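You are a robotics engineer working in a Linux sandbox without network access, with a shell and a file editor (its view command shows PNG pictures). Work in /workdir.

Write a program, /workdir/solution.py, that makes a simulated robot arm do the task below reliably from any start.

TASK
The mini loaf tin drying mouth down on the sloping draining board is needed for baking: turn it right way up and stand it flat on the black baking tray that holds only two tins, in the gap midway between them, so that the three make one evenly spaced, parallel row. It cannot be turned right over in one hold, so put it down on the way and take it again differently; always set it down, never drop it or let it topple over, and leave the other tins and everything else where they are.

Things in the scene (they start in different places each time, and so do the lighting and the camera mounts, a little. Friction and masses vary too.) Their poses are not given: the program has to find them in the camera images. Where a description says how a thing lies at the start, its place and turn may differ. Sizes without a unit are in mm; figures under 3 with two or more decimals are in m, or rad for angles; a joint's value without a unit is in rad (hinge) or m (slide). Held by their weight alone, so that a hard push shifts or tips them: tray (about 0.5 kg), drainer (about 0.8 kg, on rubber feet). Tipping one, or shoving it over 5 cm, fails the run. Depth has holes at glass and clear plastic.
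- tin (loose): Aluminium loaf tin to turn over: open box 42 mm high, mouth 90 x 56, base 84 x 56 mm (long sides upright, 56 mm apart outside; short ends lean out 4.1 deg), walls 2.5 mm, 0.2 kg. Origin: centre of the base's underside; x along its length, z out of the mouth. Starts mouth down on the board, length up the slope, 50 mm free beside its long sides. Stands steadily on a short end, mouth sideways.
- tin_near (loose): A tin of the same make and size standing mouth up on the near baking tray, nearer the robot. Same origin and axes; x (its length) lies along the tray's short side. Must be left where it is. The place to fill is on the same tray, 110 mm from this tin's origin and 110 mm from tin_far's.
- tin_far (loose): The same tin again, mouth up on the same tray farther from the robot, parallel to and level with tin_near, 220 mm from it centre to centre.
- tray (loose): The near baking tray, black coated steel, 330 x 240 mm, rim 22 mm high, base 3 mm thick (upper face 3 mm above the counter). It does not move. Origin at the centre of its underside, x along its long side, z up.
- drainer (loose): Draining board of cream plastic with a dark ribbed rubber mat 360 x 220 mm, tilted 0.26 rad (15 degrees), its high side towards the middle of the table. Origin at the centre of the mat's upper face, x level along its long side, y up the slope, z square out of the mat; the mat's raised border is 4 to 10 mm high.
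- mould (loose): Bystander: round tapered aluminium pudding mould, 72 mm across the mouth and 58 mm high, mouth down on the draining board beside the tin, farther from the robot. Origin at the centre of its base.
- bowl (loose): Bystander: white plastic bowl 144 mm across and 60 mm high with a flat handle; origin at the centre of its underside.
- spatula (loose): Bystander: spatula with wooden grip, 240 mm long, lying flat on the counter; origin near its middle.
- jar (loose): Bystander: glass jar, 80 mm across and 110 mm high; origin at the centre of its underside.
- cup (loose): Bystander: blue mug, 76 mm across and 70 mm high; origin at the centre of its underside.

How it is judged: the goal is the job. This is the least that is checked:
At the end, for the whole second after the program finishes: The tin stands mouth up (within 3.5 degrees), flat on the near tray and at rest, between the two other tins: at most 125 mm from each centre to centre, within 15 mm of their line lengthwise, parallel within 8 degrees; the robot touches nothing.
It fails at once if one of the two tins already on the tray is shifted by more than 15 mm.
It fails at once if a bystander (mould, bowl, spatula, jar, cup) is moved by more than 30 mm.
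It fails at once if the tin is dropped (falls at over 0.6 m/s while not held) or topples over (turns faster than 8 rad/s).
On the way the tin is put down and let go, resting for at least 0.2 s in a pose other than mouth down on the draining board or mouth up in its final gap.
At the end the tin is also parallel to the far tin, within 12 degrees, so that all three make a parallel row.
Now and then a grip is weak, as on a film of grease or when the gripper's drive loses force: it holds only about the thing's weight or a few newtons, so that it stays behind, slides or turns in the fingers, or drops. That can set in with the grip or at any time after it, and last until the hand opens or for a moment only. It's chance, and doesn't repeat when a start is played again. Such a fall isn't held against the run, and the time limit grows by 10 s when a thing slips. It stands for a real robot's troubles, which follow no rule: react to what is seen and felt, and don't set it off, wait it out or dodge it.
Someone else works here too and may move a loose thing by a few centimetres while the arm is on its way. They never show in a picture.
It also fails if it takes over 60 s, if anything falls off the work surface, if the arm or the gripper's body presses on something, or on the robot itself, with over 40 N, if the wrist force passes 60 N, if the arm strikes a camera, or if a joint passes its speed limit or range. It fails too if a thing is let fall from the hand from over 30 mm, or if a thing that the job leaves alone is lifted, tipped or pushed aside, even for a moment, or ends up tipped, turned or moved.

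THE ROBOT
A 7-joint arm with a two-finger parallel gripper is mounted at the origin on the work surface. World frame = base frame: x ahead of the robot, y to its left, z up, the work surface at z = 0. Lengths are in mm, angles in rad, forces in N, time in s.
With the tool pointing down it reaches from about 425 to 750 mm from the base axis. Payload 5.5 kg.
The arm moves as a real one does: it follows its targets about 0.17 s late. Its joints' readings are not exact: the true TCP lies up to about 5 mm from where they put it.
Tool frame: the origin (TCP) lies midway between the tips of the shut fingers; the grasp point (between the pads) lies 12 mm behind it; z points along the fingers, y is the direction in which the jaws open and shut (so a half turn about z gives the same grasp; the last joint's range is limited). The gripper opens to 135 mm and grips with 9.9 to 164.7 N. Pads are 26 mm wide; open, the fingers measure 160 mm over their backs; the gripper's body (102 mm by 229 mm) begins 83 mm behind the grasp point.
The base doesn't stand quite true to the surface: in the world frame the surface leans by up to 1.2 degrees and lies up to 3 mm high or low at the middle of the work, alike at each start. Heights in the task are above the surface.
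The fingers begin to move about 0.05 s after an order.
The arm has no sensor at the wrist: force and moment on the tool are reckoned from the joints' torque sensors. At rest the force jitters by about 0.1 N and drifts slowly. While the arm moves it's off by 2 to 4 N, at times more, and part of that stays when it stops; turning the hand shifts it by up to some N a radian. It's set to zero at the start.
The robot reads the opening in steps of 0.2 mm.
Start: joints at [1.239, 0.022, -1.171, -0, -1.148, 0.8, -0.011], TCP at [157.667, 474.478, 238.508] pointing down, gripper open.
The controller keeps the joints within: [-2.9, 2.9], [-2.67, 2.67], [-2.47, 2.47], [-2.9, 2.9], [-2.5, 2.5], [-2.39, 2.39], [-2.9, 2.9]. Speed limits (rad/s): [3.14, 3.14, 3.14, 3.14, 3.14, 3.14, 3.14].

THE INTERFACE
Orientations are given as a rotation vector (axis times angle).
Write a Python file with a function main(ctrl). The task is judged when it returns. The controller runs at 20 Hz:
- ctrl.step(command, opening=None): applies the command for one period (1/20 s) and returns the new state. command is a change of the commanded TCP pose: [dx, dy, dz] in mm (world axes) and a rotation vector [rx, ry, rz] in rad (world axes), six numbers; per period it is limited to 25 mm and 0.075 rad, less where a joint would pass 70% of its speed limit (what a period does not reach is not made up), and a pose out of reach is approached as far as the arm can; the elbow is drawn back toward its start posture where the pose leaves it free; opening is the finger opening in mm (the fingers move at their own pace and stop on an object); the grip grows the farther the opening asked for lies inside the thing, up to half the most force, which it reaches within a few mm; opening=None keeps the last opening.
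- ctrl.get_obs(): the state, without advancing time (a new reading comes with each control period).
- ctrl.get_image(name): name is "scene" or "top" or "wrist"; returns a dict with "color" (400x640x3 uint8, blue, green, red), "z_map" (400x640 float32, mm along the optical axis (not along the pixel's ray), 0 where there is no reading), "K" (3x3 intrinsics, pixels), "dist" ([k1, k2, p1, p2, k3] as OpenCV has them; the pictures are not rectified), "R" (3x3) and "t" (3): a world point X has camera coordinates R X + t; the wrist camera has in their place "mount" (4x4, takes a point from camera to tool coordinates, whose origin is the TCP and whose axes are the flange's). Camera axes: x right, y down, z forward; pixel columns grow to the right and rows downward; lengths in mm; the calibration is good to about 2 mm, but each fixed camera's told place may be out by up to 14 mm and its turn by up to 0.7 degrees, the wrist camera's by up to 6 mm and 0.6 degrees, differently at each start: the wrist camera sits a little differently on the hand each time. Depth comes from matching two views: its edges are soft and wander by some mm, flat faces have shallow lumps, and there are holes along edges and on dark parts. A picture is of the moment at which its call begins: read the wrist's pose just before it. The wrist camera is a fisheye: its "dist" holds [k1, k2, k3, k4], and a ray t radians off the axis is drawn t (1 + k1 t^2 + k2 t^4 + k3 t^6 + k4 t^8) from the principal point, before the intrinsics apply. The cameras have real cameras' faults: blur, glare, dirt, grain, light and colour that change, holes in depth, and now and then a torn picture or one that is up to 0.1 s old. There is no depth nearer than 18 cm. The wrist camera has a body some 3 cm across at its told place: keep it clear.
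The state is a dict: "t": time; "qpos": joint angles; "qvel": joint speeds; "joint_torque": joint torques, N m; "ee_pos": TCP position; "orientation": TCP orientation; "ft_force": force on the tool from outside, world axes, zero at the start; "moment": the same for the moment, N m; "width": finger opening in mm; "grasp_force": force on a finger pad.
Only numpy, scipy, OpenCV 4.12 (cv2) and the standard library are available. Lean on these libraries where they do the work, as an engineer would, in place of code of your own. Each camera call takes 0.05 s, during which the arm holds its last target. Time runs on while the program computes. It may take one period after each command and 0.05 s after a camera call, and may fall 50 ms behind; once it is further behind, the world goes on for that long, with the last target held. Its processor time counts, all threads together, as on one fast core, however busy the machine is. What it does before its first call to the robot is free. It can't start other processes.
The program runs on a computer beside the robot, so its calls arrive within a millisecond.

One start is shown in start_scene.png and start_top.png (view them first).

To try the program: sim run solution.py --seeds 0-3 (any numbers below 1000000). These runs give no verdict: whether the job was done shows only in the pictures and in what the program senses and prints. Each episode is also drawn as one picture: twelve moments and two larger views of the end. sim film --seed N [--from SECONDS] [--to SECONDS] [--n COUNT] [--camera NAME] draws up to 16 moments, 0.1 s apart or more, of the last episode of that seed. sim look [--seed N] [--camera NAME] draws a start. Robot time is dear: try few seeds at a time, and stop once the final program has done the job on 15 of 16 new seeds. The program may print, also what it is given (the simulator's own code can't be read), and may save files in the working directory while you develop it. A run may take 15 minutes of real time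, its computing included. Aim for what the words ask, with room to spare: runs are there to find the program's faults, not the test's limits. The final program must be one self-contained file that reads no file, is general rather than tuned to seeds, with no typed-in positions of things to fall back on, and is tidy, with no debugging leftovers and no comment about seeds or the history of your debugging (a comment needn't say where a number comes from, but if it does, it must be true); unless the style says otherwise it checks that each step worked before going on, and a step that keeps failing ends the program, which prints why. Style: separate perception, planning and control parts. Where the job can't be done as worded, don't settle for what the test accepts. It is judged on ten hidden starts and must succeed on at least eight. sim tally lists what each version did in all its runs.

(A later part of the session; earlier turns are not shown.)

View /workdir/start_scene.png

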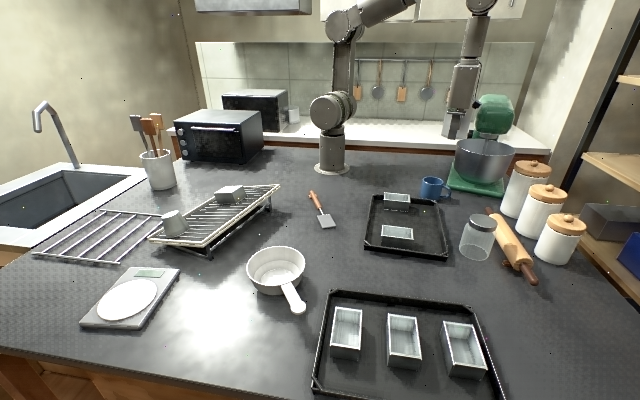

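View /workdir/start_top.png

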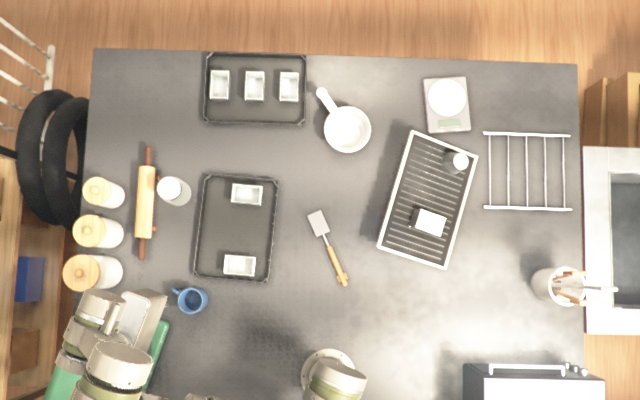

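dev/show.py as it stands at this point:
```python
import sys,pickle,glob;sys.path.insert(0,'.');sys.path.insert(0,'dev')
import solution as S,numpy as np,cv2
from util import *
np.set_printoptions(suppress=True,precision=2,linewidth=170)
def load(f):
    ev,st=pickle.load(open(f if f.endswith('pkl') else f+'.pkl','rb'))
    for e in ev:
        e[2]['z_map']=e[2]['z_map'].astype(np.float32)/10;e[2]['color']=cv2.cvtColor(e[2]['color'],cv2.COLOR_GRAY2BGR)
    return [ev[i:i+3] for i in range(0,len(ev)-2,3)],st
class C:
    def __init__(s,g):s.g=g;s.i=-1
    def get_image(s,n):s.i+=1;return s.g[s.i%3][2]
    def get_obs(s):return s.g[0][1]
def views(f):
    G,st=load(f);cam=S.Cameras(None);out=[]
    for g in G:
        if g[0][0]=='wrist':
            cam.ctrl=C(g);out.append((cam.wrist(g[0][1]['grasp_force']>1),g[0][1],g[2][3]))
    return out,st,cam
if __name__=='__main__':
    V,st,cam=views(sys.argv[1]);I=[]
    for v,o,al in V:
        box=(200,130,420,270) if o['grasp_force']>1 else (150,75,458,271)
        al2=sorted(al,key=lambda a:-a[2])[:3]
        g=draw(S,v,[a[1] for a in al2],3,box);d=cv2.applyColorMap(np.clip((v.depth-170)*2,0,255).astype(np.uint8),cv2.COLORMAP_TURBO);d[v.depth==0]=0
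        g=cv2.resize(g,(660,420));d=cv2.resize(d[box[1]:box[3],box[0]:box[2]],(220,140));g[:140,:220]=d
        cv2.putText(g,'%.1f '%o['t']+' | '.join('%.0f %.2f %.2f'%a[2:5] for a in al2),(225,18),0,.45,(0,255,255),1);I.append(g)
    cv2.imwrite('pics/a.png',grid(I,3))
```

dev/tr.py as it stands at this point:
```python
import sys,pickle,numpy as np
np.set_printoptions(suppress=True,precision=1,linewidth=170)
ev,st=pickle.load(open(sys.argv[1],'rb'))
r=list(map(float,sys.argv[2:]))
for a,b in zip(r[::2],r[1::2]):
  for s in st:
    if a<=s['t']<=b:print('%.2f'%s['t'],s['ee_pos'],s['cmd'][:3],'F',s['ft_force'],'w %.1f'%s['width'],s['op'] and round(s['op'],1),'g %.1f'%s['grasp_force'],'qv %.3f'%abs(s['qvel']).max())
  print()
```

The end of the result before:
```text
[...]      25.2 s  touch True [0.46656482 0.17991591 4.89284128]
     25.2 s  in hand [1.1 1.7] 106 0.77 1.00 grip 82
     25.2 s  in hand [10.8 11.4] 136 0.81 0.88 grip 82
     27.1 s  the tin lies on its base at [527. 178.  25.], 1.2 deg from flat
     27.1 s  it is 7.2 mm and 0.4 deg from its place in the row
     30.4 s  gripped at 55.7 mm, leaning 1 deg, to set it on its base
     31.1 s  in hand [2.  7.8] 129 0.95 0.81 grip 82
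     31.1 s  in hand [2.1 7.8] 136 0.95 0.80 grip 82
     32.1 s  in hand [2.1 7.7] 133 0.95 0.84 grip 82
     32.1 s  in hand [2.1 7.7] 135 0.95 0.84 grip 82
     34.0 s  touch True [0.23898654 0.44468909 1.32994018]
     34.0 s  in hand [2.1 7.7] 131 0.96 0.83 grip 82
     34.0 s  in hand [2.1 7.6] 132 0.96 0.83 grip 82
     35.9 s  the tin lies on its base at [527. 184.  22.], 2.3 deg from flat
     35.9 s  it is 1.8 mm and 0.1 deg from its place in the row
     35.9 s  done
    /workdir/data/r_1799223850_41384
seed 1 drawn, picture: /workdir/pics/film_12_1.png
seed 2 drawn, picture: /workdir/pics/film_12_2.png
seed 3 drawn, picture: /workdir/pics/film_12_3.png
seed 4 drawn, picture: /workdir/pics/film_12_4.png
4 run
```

```bash
cd /workdir; python3 dev/show.py data/r_1799223885_17371; cp pics/a.png pics/b.png;  python3 dev/show.py data/r_1799223850_41384; python3 dev/tr.py data/r_1799223885_17371.pkl 5.9 7.5
cat > dev/t3.py <<'E'
from show import *
I=[]
for f in sorted(glob.glob('data/r_*'))[1:]:
    G,st=load(f)
    for g in G[2:]:
        if g[0][0]=='scene':
            cam=S.Cameras(C(g));v=cam.fixed('scene');u,w=map(int,v.pixels(g[0][1]['ee_pos']))
            d=cv2.applyColorMap(np.clip((v.depth-v.depth[w,u]+60)*2,0,255).astype(np.uint8),cv2.COLORMAP_TURBO);d[v.depth==0]=0
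            I.append(cv2.resize(np.vstack([cv2.cvtColor(v.grey.astype(np.uint8),8)[w-30:w+25,u-40:u+40],d[w-30:w+25,u-40:u+40]]),None,fx=4,fy=4,interpolation=cv2.INTER_CUBIC))
cv2.imwrite('pics/c.png',grid(I[:24],6))
E
python3 dev/t3.py
```

View /workdir/pics/a.png

View /workdir/pics/b.png

View /workdir/pics/c.png

```text
5.93 [ 559.3 -331.   167.4] [ 0.9 -7.9 -2.1] F [-0.4 -0.7 -0.2] w 88.0 88.0 g 0.0 qv 2.071
5.98 [ 560.6 -340.5  164.9] [ 0.6 -5.9 -1.6] F [ 0.1 -1.1 -0.7] w 88.0 88.0 g 0.0 qv 2.122
6.03 [ 561.6 -348.4  162.8] [ 0.4 -4.  -1.1] F [ 0.4 -0.6 -0.8] w 88.0 88.0 g 0.0 qv 2.150
6.08 [ 562.1 -354.6  161.2] [ 0.2 -2.  -0.5] F [ 0.3  0.3 -0.9] w 88.0 88.0 g 0.0 qv 2.128
6.13 [ 562.4 -359.3  159.9] [0. 0. 0.] F [ 0.3 -0.8 -0.2] w 88.0 None g 0.0 qv 2.010
6.18 [ 562.  -362.7  158.8] [0. 0. 0.] F [ 0.8  0.2 -0.6] w 88.0 None g 0.0 qv 1.562
6.23 [ 561.1 -365.1  157.9] [0. 0. 0.] F [ 1.8  0.2 -0.2] w 88.0 None g 0.0 qv 1.004
6.28 [ 559.9 -366.6  157.4] [0. 0. 0.] F [ 1.7 -0.2 -0.7] w 88.0 None g 0.0 qv 0.600
6.33 [ 558.9 -367.3  157.3] [0. 0. 0.] F [ 2.1 -0.7 -0.6] w 88.0 None g 0.0 qv 0.356
6.38 [ 558.3 -367.8  157.4] [0. 0. 0.] F [ 1.7 -0.7 -0.7] w 88.0 None g 0.0 qv 0.212
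6.43 [ 558.  -368.   157.6] [0. 0. 0.] F [ 1.8 -0.4 -0.5] w 88.0 None g 0.0 qv 0.120
6.48 [ 557.8 -368.   157.7] [0. 0. 0.] F [ 1.3 -0.6 -0.7] w 88.0 None g 0.0 qv 0.072
6.53 [ 558.1 -367.6  157.9] [0. 0. 0.] F [ 1.3 -0.9 -0.7] w 88.0 None g 0.0 qv 0.042
6.58 [ 558.4 -367.   158. ] [0. 0. 0.] F [ 0.9 -1.  -0.8] w 88.0 None g 0.0 qv 0.027
6.63 [ 558.7 -366.4  158. ] [0. 0. 0.] F [ 0.4 -1.1 -0.7] w 88.0 None g 0.0 qv 0.020
6.68 [ 559. -366.  158.] [0. 0. 0.] F [ 0.4 -1.3 -0.9] w 88.0 None g 0.0 qv 0.017
6.73 [ 559.3 -365.6  158.1] [0. 0. 0.] F [ 0.5 -1.4 -1. ] w 88.0 None g 0.0 qv 0.013
6.78 [ 559.5 -365.3  158.1] [0. 0. 0.] F [ 0.6 -1.6 -0.9] w 88.0 None g 0.0 qv 0.010
6.83 [ 559.7 -365.1  158.1] [-0.1 -1.  -0.4] F [ 0.6 -1.3 -0.4] w 88.0 None g 0.0 qv 0.035
6.88 [ 559.5 -365.   158. ] [-0.2 -2.1 -0.8] F [ 1.  -1.2 -0.4] w 88.0 None g 0.0 qv 0.225
6.93 [ 559.2 -365.   157.7] [-0.3 -3.1 -1.3] F [ 0.4 -1.6  0. ] w 88.0 None g 0.0 qv 0.289
6.98 [ 559.1 -364.3  156.9] [-0.3 -3.1 -1.3] F [ 0.7 -1.6  0.8] w 88.0 None g 0.0 qv 0.226
7.03 [ 558.7 -363.2  155.6] [-0.2 -2.1 -0.8] F [ 1.1 -1.   1.2] w 88.0 None g 0.0 qv 0.198
7.08 [ 557.4 -362.9  154. ] [-0.1 -1.  -0.4] F [ 0.8 -1.2  0.2] w 88.0 None g 0.0 qv 0.205
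7.13 [ 555.7 -363.2  152.6] [0. 0. 0.] F [ 0.8 -0.5  0.4] w 88.0 None g 0.0 qv 0.170
7.18 [ 554.1 -363.9  151.4] [0. 0. 0.] F [ 0.1 -0.3  0.7] w 88.0 None g 0.0 qv 0.113
7.23 [ 552.9 -364.7  150.7] [0. 0. 0.] F [-0.2 -0.3  0.4] w 88.0 None g 0.0 qv 0.060
7.28 [ 552.1 -365.4  150.4] [0. 0. 0.] F [-0.2  0.   0.7] w 88.0 None g 0.0 qv 0.038
7.33 [ 551.6 -365.9  150.3] [0. 0. 0.] F [-0.   0.5  0.2] w 88.0 None g 0.0 qv 0.023
7.38 [ 551.3 -366.3  150.4] [0. 0. 0.] F [0.3 0.8 0.3] w 88.0 None g 0.0 qv 0.015
7.43 [ 551.1 -366.6  150.4] [0. 0. 0.] F [0.4 0.9 0.4] w 88.0 None g 0.0 qv 0.009
7.48 [ 551.  -366.7  150.4] [0. 0. 0.] F [0.2 1.1 0.1] w 88.0 None g 0.0 qv 0.007
```

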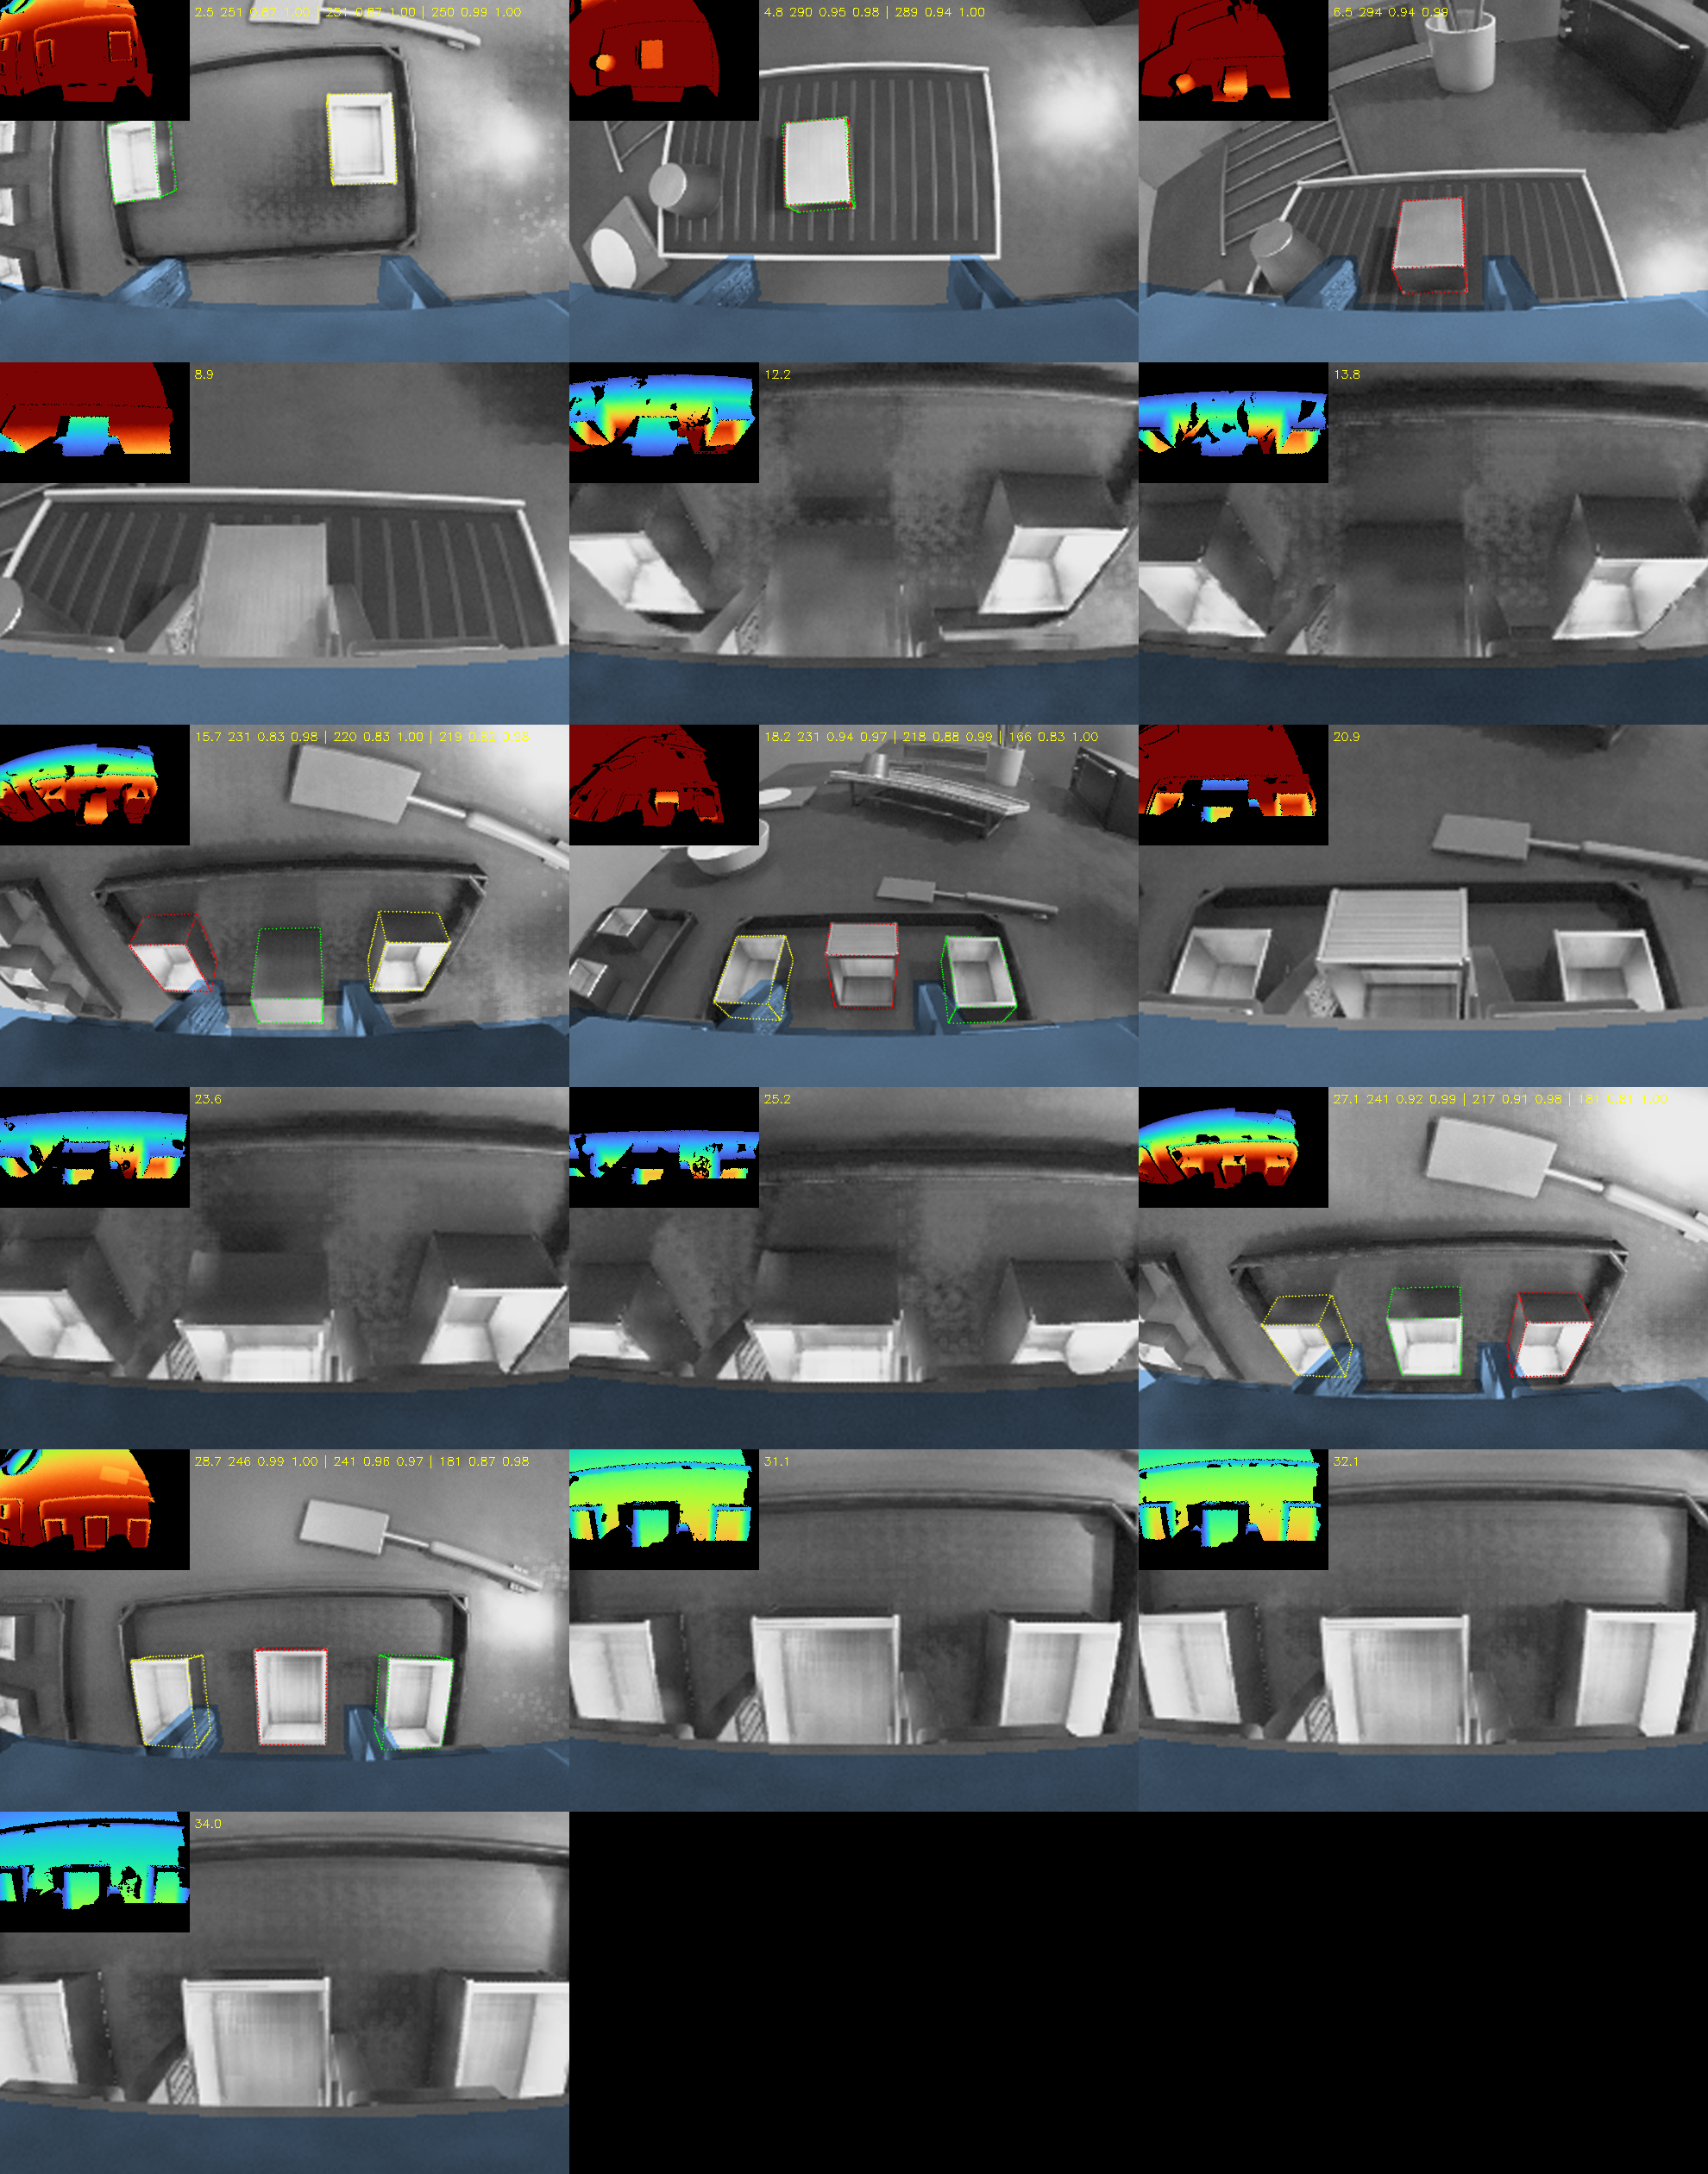

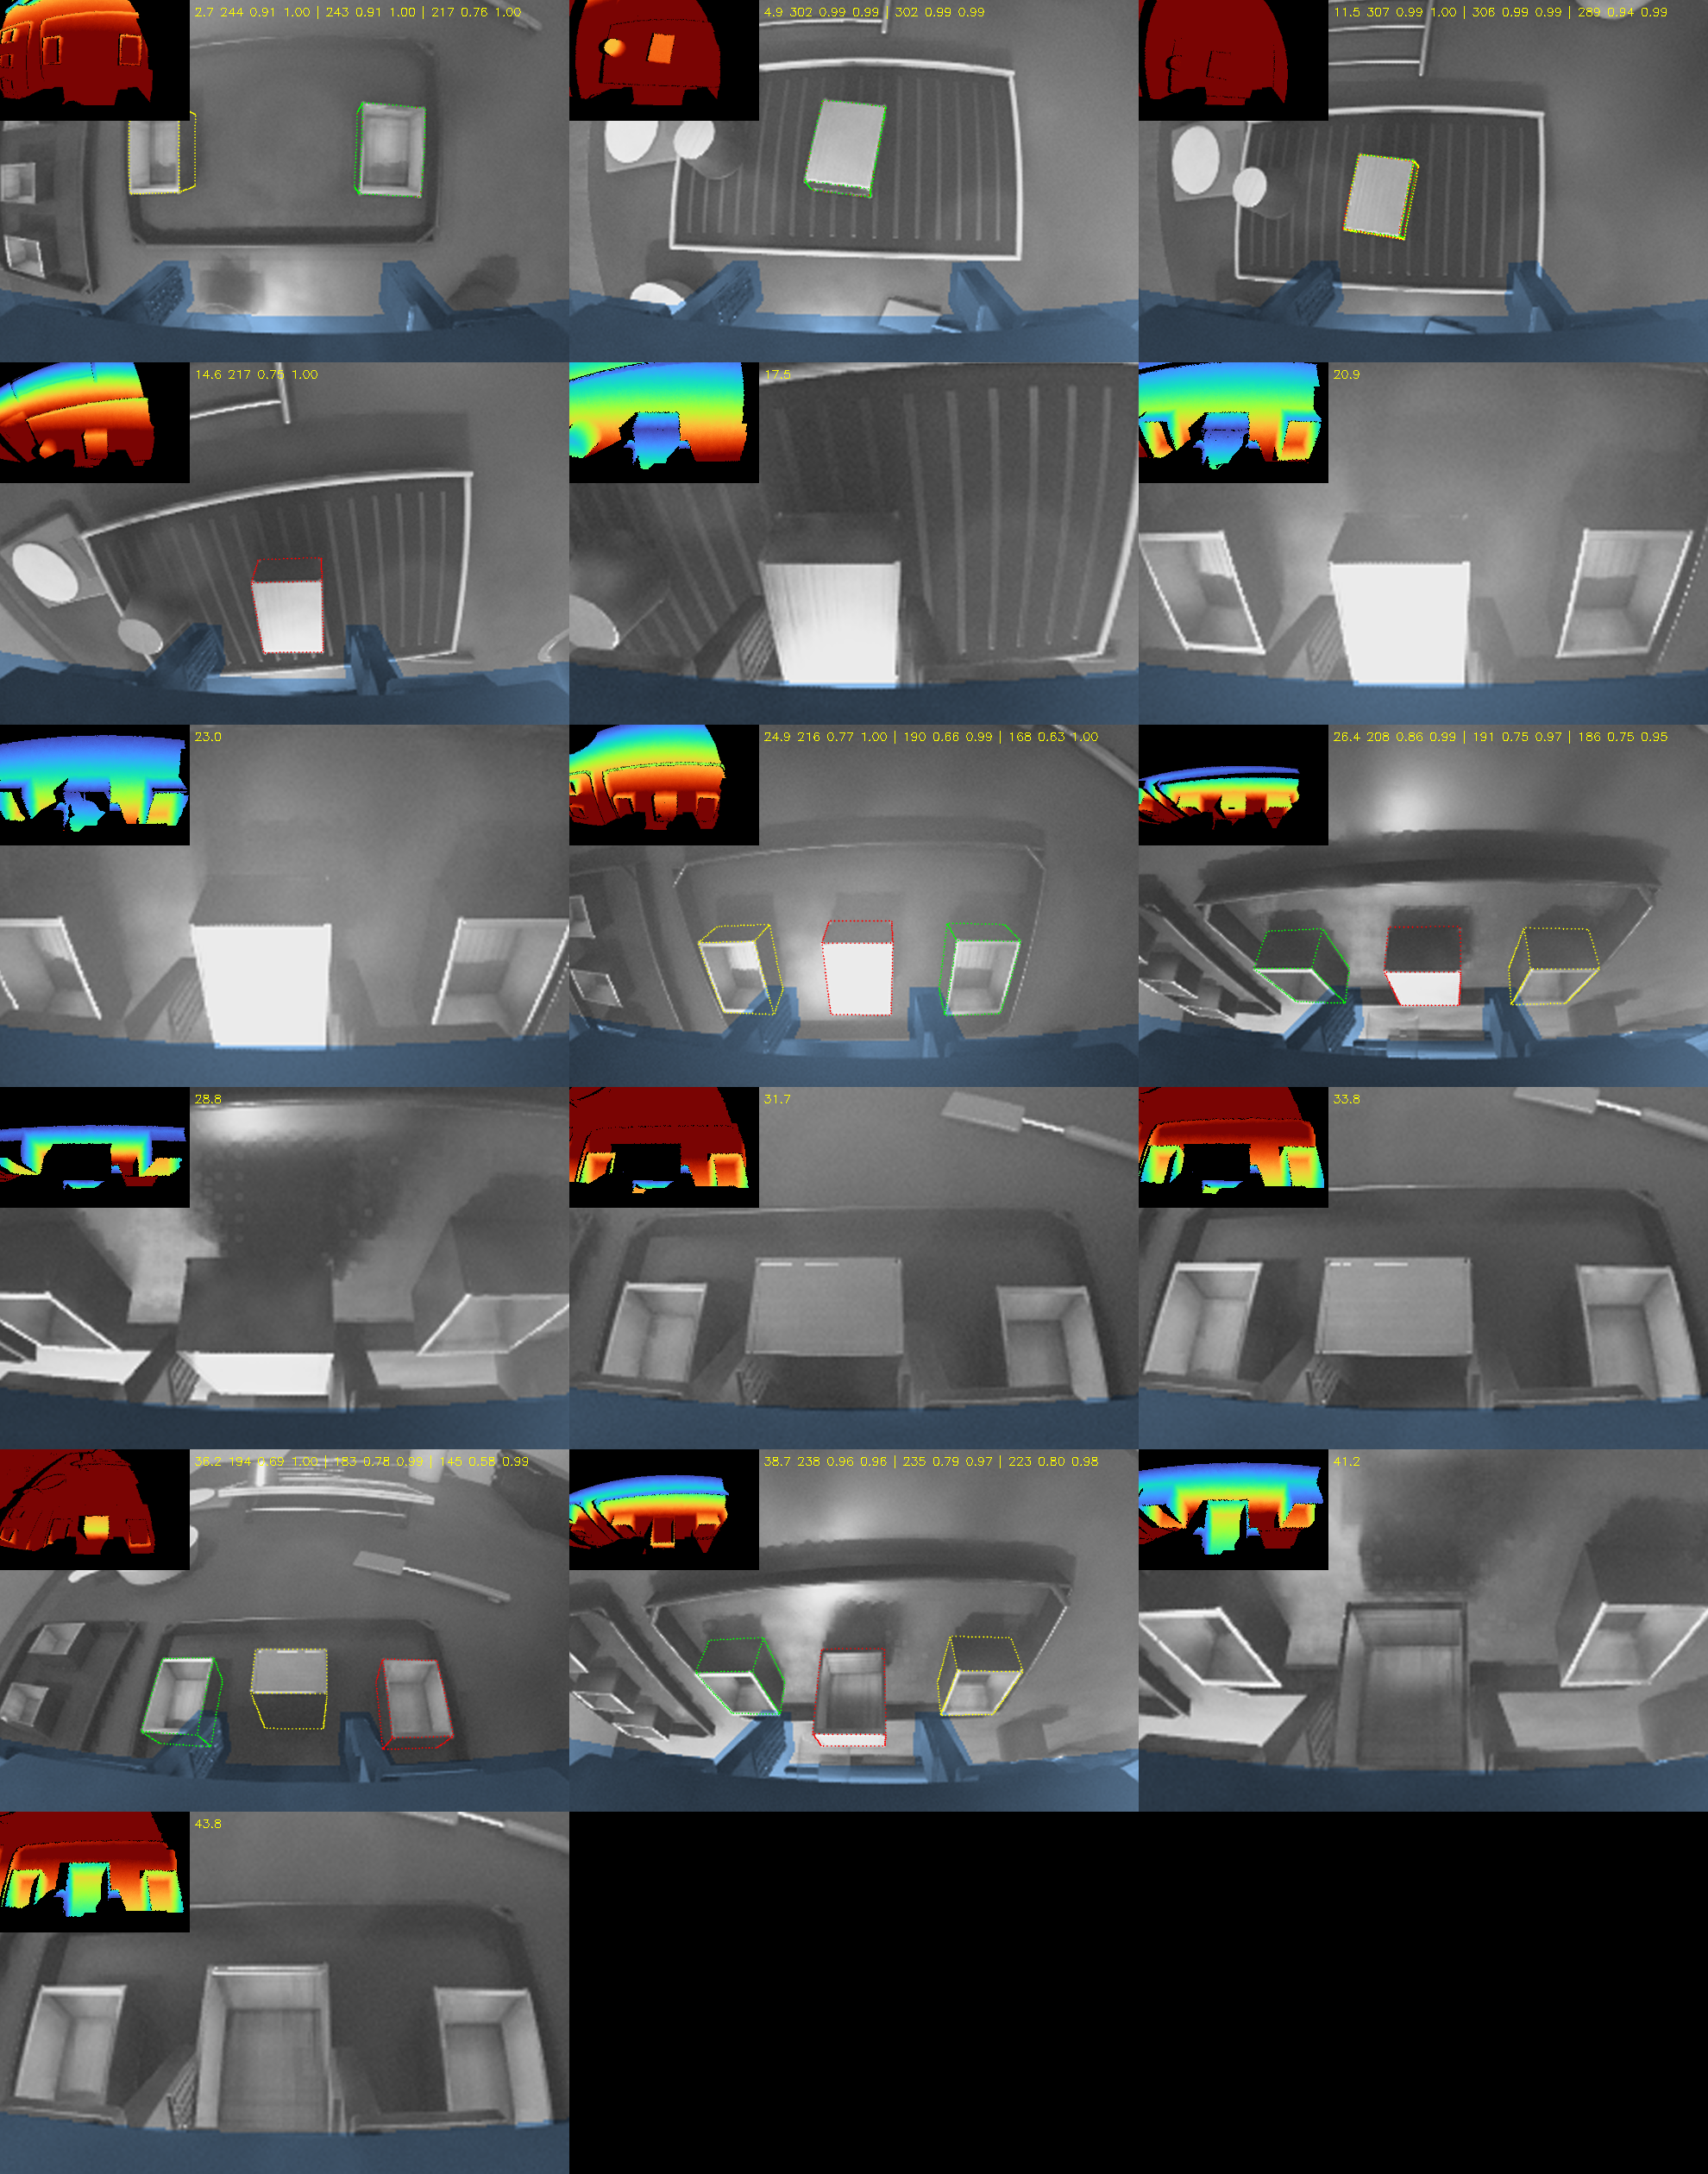

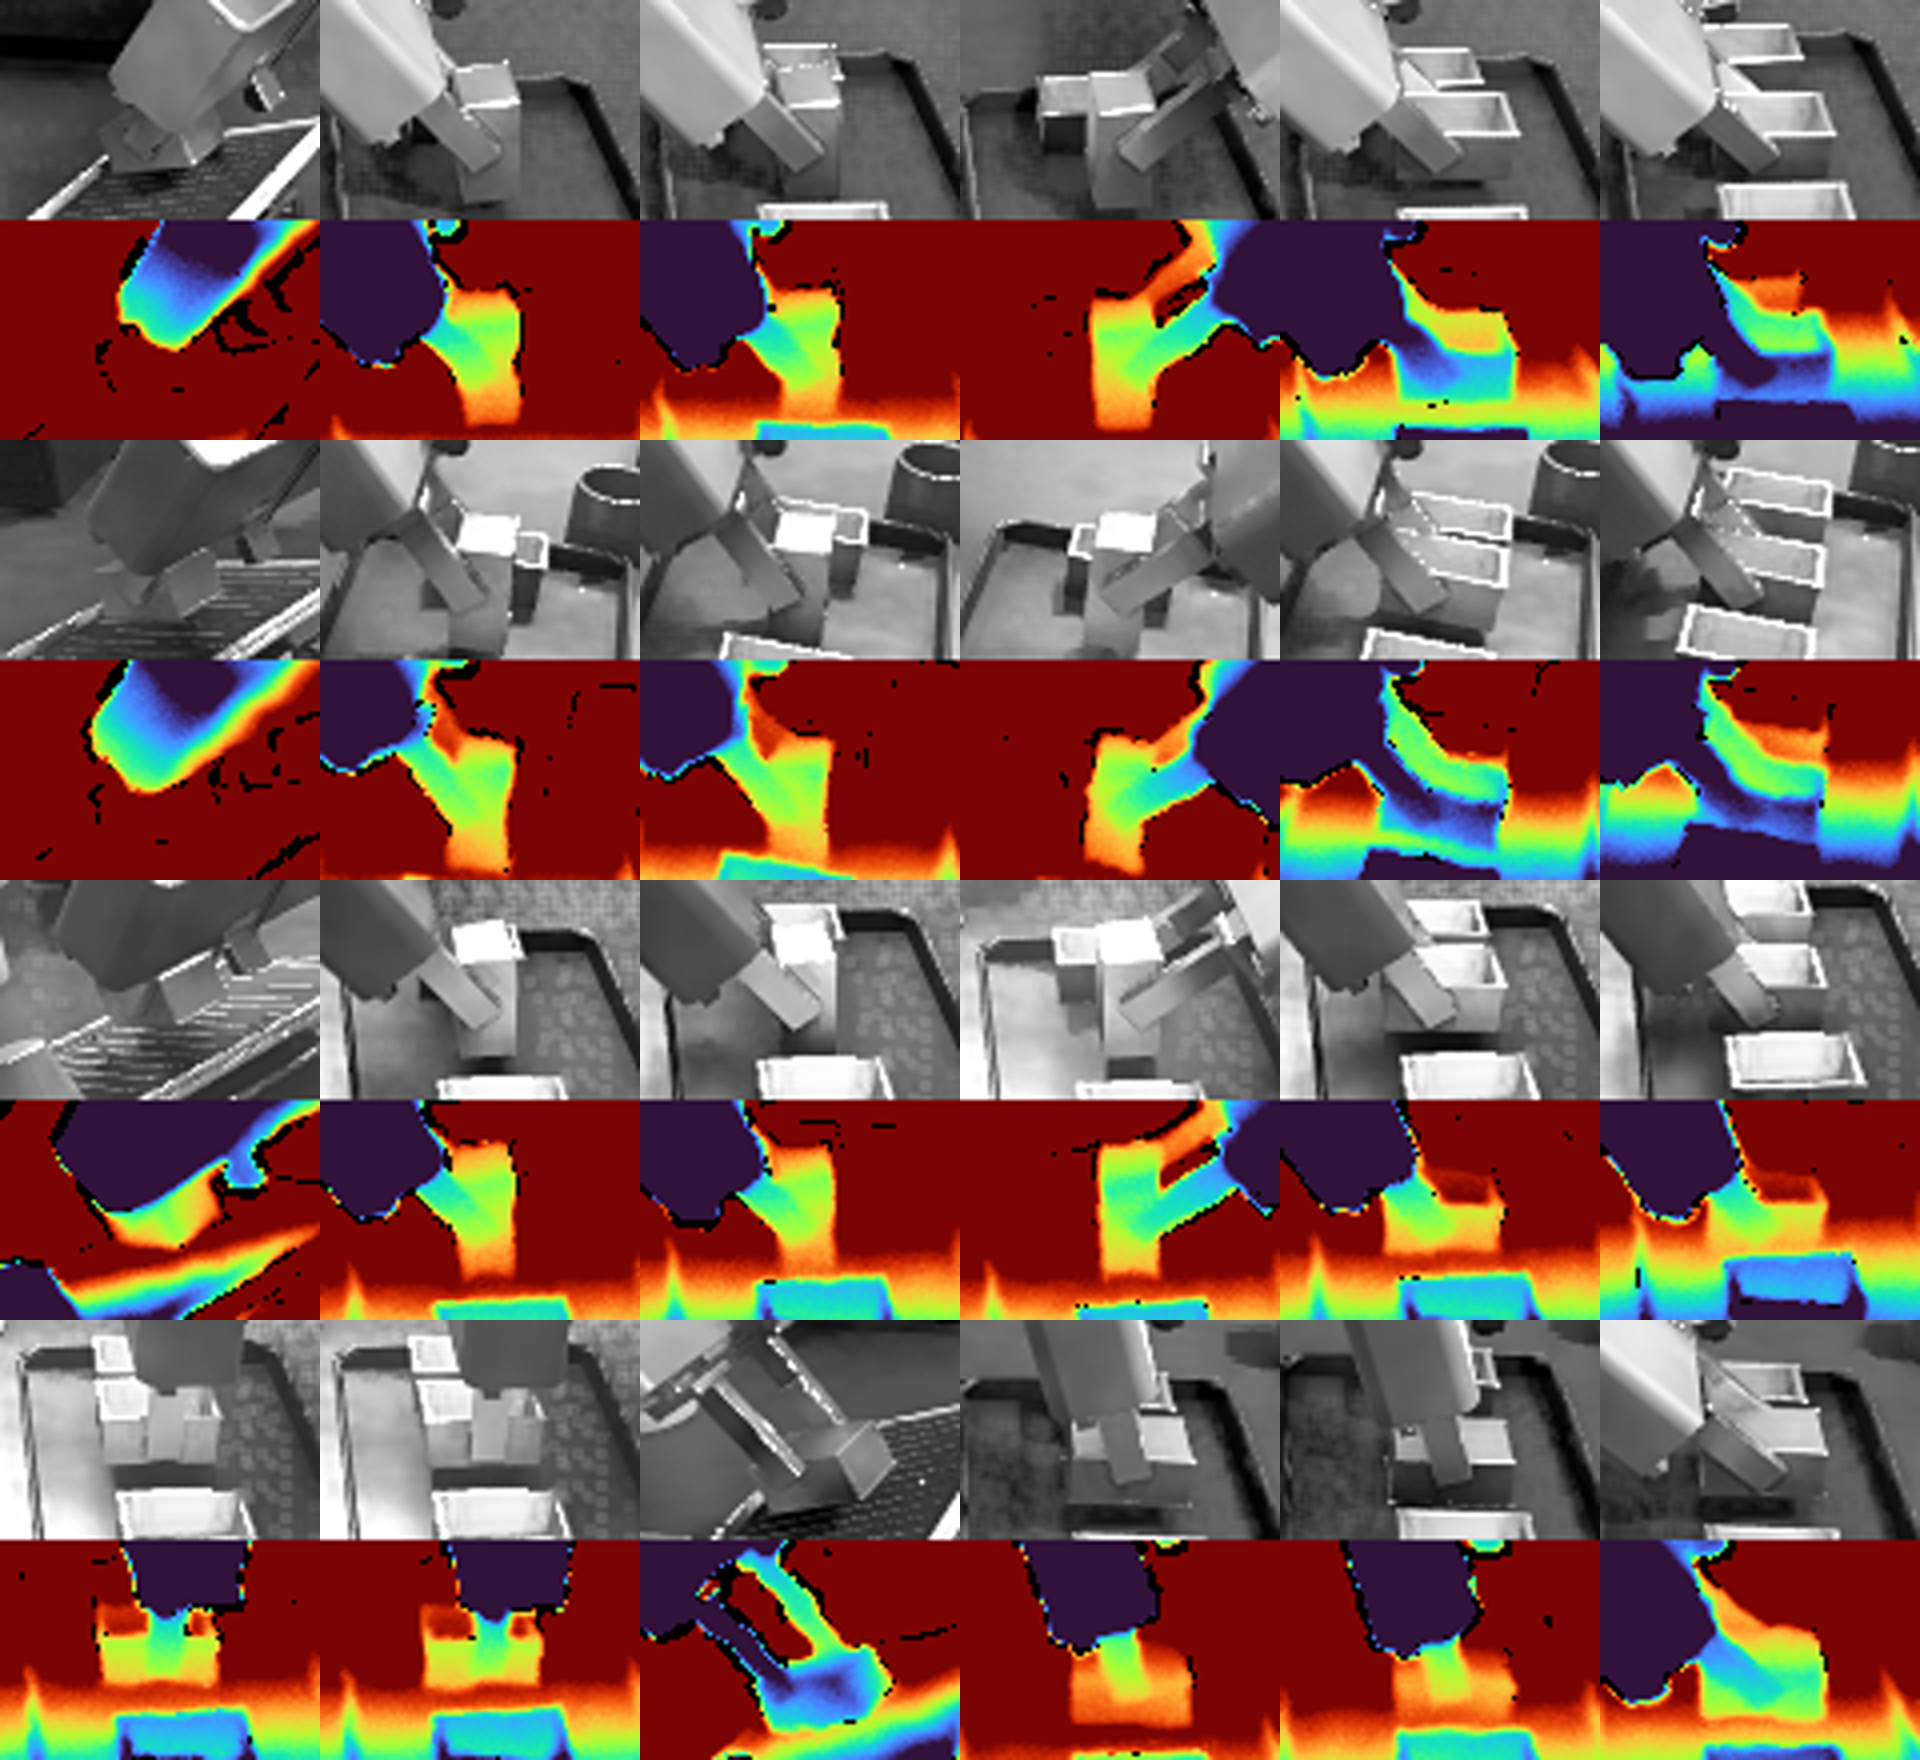

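```bash
cd /workdir; cat > dev/t4.py <<'E'
from show import *
G,st=load(sys.argv[1])
class CC:
    def __init__(s,G):s.e=[e for g in G for e in g];s.i=0
    def get_image(s,n):s.i+=1;assert s.e[s.i-1][0]==n;return s.e[s.i-1][2]
    def get_obs(s):return s.e[s.i][1]
P=lambda o:S.pose(S.turn(o['orientation']),o['ee_pos'])
c=CC(G);cam=S.Cameras(c);sc=S.Scene(cam,P(c.get_obs()))
sc.measure_row(cam.wrist());tool=P(c.get_obs());v=cam.wrist();sc.measure_drainer(v);sc.find_tin(v,sc.drainer[:3,3],220,('mouth',))
sc.tin=S.settled(sc.tin,sc.drainer)
H=sc.obstacles(False);cl=S.Clearance(H)
for jaw,w,back,g in S.grasps(sc.tin):
    if jaw[1] and back in(0,6) and abs(S.heading_change(tool,g))<1.5 and S.lean(g)>.3:
        held=S.inv(g)@sc.tin
        o=[(p,sc.row@p.tin@S.inv(held)) for p in S.placements(S.Y,False) if p.face=='end']
        o=[(round(np.degrees(S.lean(t))),round(S.twist(t),2),S.reachable(t),round(float(cl.above(cl.wide,S.apply(t,cl.BODY))))) for p,t in o if S.lean(t)<S.MAX_LEAN and abs(S.heading_change(g,t))<1.5]
        if o:print(back,round(np.degrees(S.lean(g))*np.sign(-g[1,2])),round(S.twist(g),2),S.reachable(g),cl.above(cl.close,S.apply(g,cl.fingers(88))).round(),cl.above(cl.wide,S.apply(g,cl.BODY)).round(),o)
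cv2.imwrite('pics/a.png',cv2.resize(cv2.applyColorMap(np.clip(H[::-1,::-1]*1.5,0,255).astype(np.uint8),cv2.COLORMAP_TURBO),None,fx=3,fy=3,interpolation=0))
E
python3 dev/t4.py data/r_1799223885_17371 | sed 's/np.float64//g;s/np.//g'
```

View /workdir/pics/a.png

```text
0 -60 -2.36 False -24.0 43.0 [(49, (-0.89), True_, 28), (49, (-0.92), True_, 29), (49, (-0.86), True_, -1)]
6 -60 -2.36 False -19.0 46.0 [(49, (-0.89), True_, 26), (49, (-0.92), True_, 46), (49, (-0.86), True_, -1)]
0 -56 -2.35 False -24.0 49.0 [(53, (-0.88), True_, 5), (53, (-0.91), True_, 23), (53, (-0.85), True_, -16)]
6 -56 -2.35 False -18.0 53.0 [(53, (-0.87), True_, 9), (53, (-0.9), True_, 29), (53, (-0.84), True_, -17)]
0 -52 -2.33 True -24.0 56.0 [(57, (-0.86), True_, -8), (57, (-0.89), True_, 11), (57, (-0.83), True_, -26)]
6 -52 -2.34 True -11.0 59.0 [(57, (-0.85), True_, -9), (57, (-0.88), True_, 9), (57, (-0.83), True_, -28)]
0 -48 -2.32 True -22.0 62.0 [(61, (-0.85), True_, -26), (61, (-0.88), True_, -9), (61, (-0.82), True_, -42)]
6 -48 -2.32 True -12.0 66.0 [(61, (-0.84), True_, -24), (61, (-0.87), True_, -8), (61, (-0.81), True_, -41)]
0 20 -1.8 True -22.0 47.0 [(59, (-1.87), True_, 28), (59, (-1.91), True_, 22), (59, (-1.82), True_, 28)]
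6 20 -1.79 True -18.0 53.0 [(59, (-1.88), True_, 25), (59, (-1.92), True_, 25), (59, (-1.83), True_, 31)]
0 24 -1.76 True -24.0 45.0 [(55, (-1.84), True_, 35), (55, (-1.89), True_, 29), (55, (-1.8), True_, 33)]
6 24 -1.75 True -19.0 52.0 [(55, (-1.85), True_, 32), (55, (-1.9), True_, 32), (55, (-1.8), True_, 36)]
0 28 -1.72 True -25.0 45.0 [(51, (-1.82), True_, 41), (51, (-1.87), True_, 36), (51, (-1.77), True_, 26)]
6 28 -1.71 True -18.0 50.0 [(51, (-1.83), True_, 40), (51, (-1.87), True_, 40), (51, (-1.78), True_, 42)]
0 32 -1.68 True -24.0 40.0 [(47, (-1.79), True_, 50), (47, (-1.84), True_, 42), (47, (-1.74), True_, 31)]
6 32 -1.67 True -19.0 45.0 [(47, (-1.8), True_, 47), (47, (-1.85), True_, 47), (47, (-1.75), True_, 48)]
0 36 -1.64 True -24.0 34.0 [(43, (-1.76), True_, 62), (43, (-1.81), True_, 49), (43, (-1.71), True_, 37)]
6 36 -1.64 True -19.0 36.0 [(43, (-1.76), True_, 55), (43, (-1.81), True_, 54), (43, (-1.71), True_, 42)]
0 40 -1.61 True -24.0 26.0 [(39, (-1.72), True_, 64), (39, (-1.77), True_, 55), (39, (-1.67), True_, 42)]
6 40 -1.6 True -20.0 30.0 [(39, (-1.73), True_, 68), (39, (-1.78), True_, 60), (39, (-1.68), True_, 47)]
0 44 -1.57 True -24.0 18.0 [(35, (-1.69), True_, 67), (35, (-1.74), True_, 62), (35, (-1.64), True_, 48)]
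6 44 -1.57 True -21.0 22.0 [(35, (-1.69), True_, 72), (35, (-1.74), True_, 66), (35, (-1.64), True_, 53)]
0 48 -1.54 True -22.0 12.0 [(31, (-1.65), True_, 71), (31, (-1.7), True_, 68), (31, (-1.6), True_, 53)]
6 48 -1.53 True -20.0 15.0 [(31, (-1.65), True_, 76), (31, (-1.7), True_, 73), (31, (-1.6), True_, 58)]
0 52 -1.51 True -22.0 5.0 [(27, (-1.61), True_, 66), (27, (-1.66), True_, 74), (27, (-1.55), True_, 50)]
6 52 -1.5 True -21.0 8.0 [(27, (-1.61), True_, 72), (27, (-1.66), True_, 79), (27, (-1.56), True_, 56)]
0 56 -1.49 True -22.0 -2.0 [(23, (-1.56), True_, 69), (23, (-1.61), True_, 79), (23, (-1.51), True_, 56)]
6 56 -1.48 True -21.0 1.0 [(23, (-1.57), True_, 75), (23, (-1.62), True_, 85), (23, (-1.52), True_, 61)]
0 60 -1.46 True -20.0 -9.0 [(19, (-1.52), True_, 72), (19, (-1.57), True_, 84), (19, (-1.47), True_, 61)]
6 60 -1.45 True -21.0 -7.0 [(19, (-1.52), True_, 78), (19, (-1.57), True_, 89), (19, (-1.47), True_, 67)]
```

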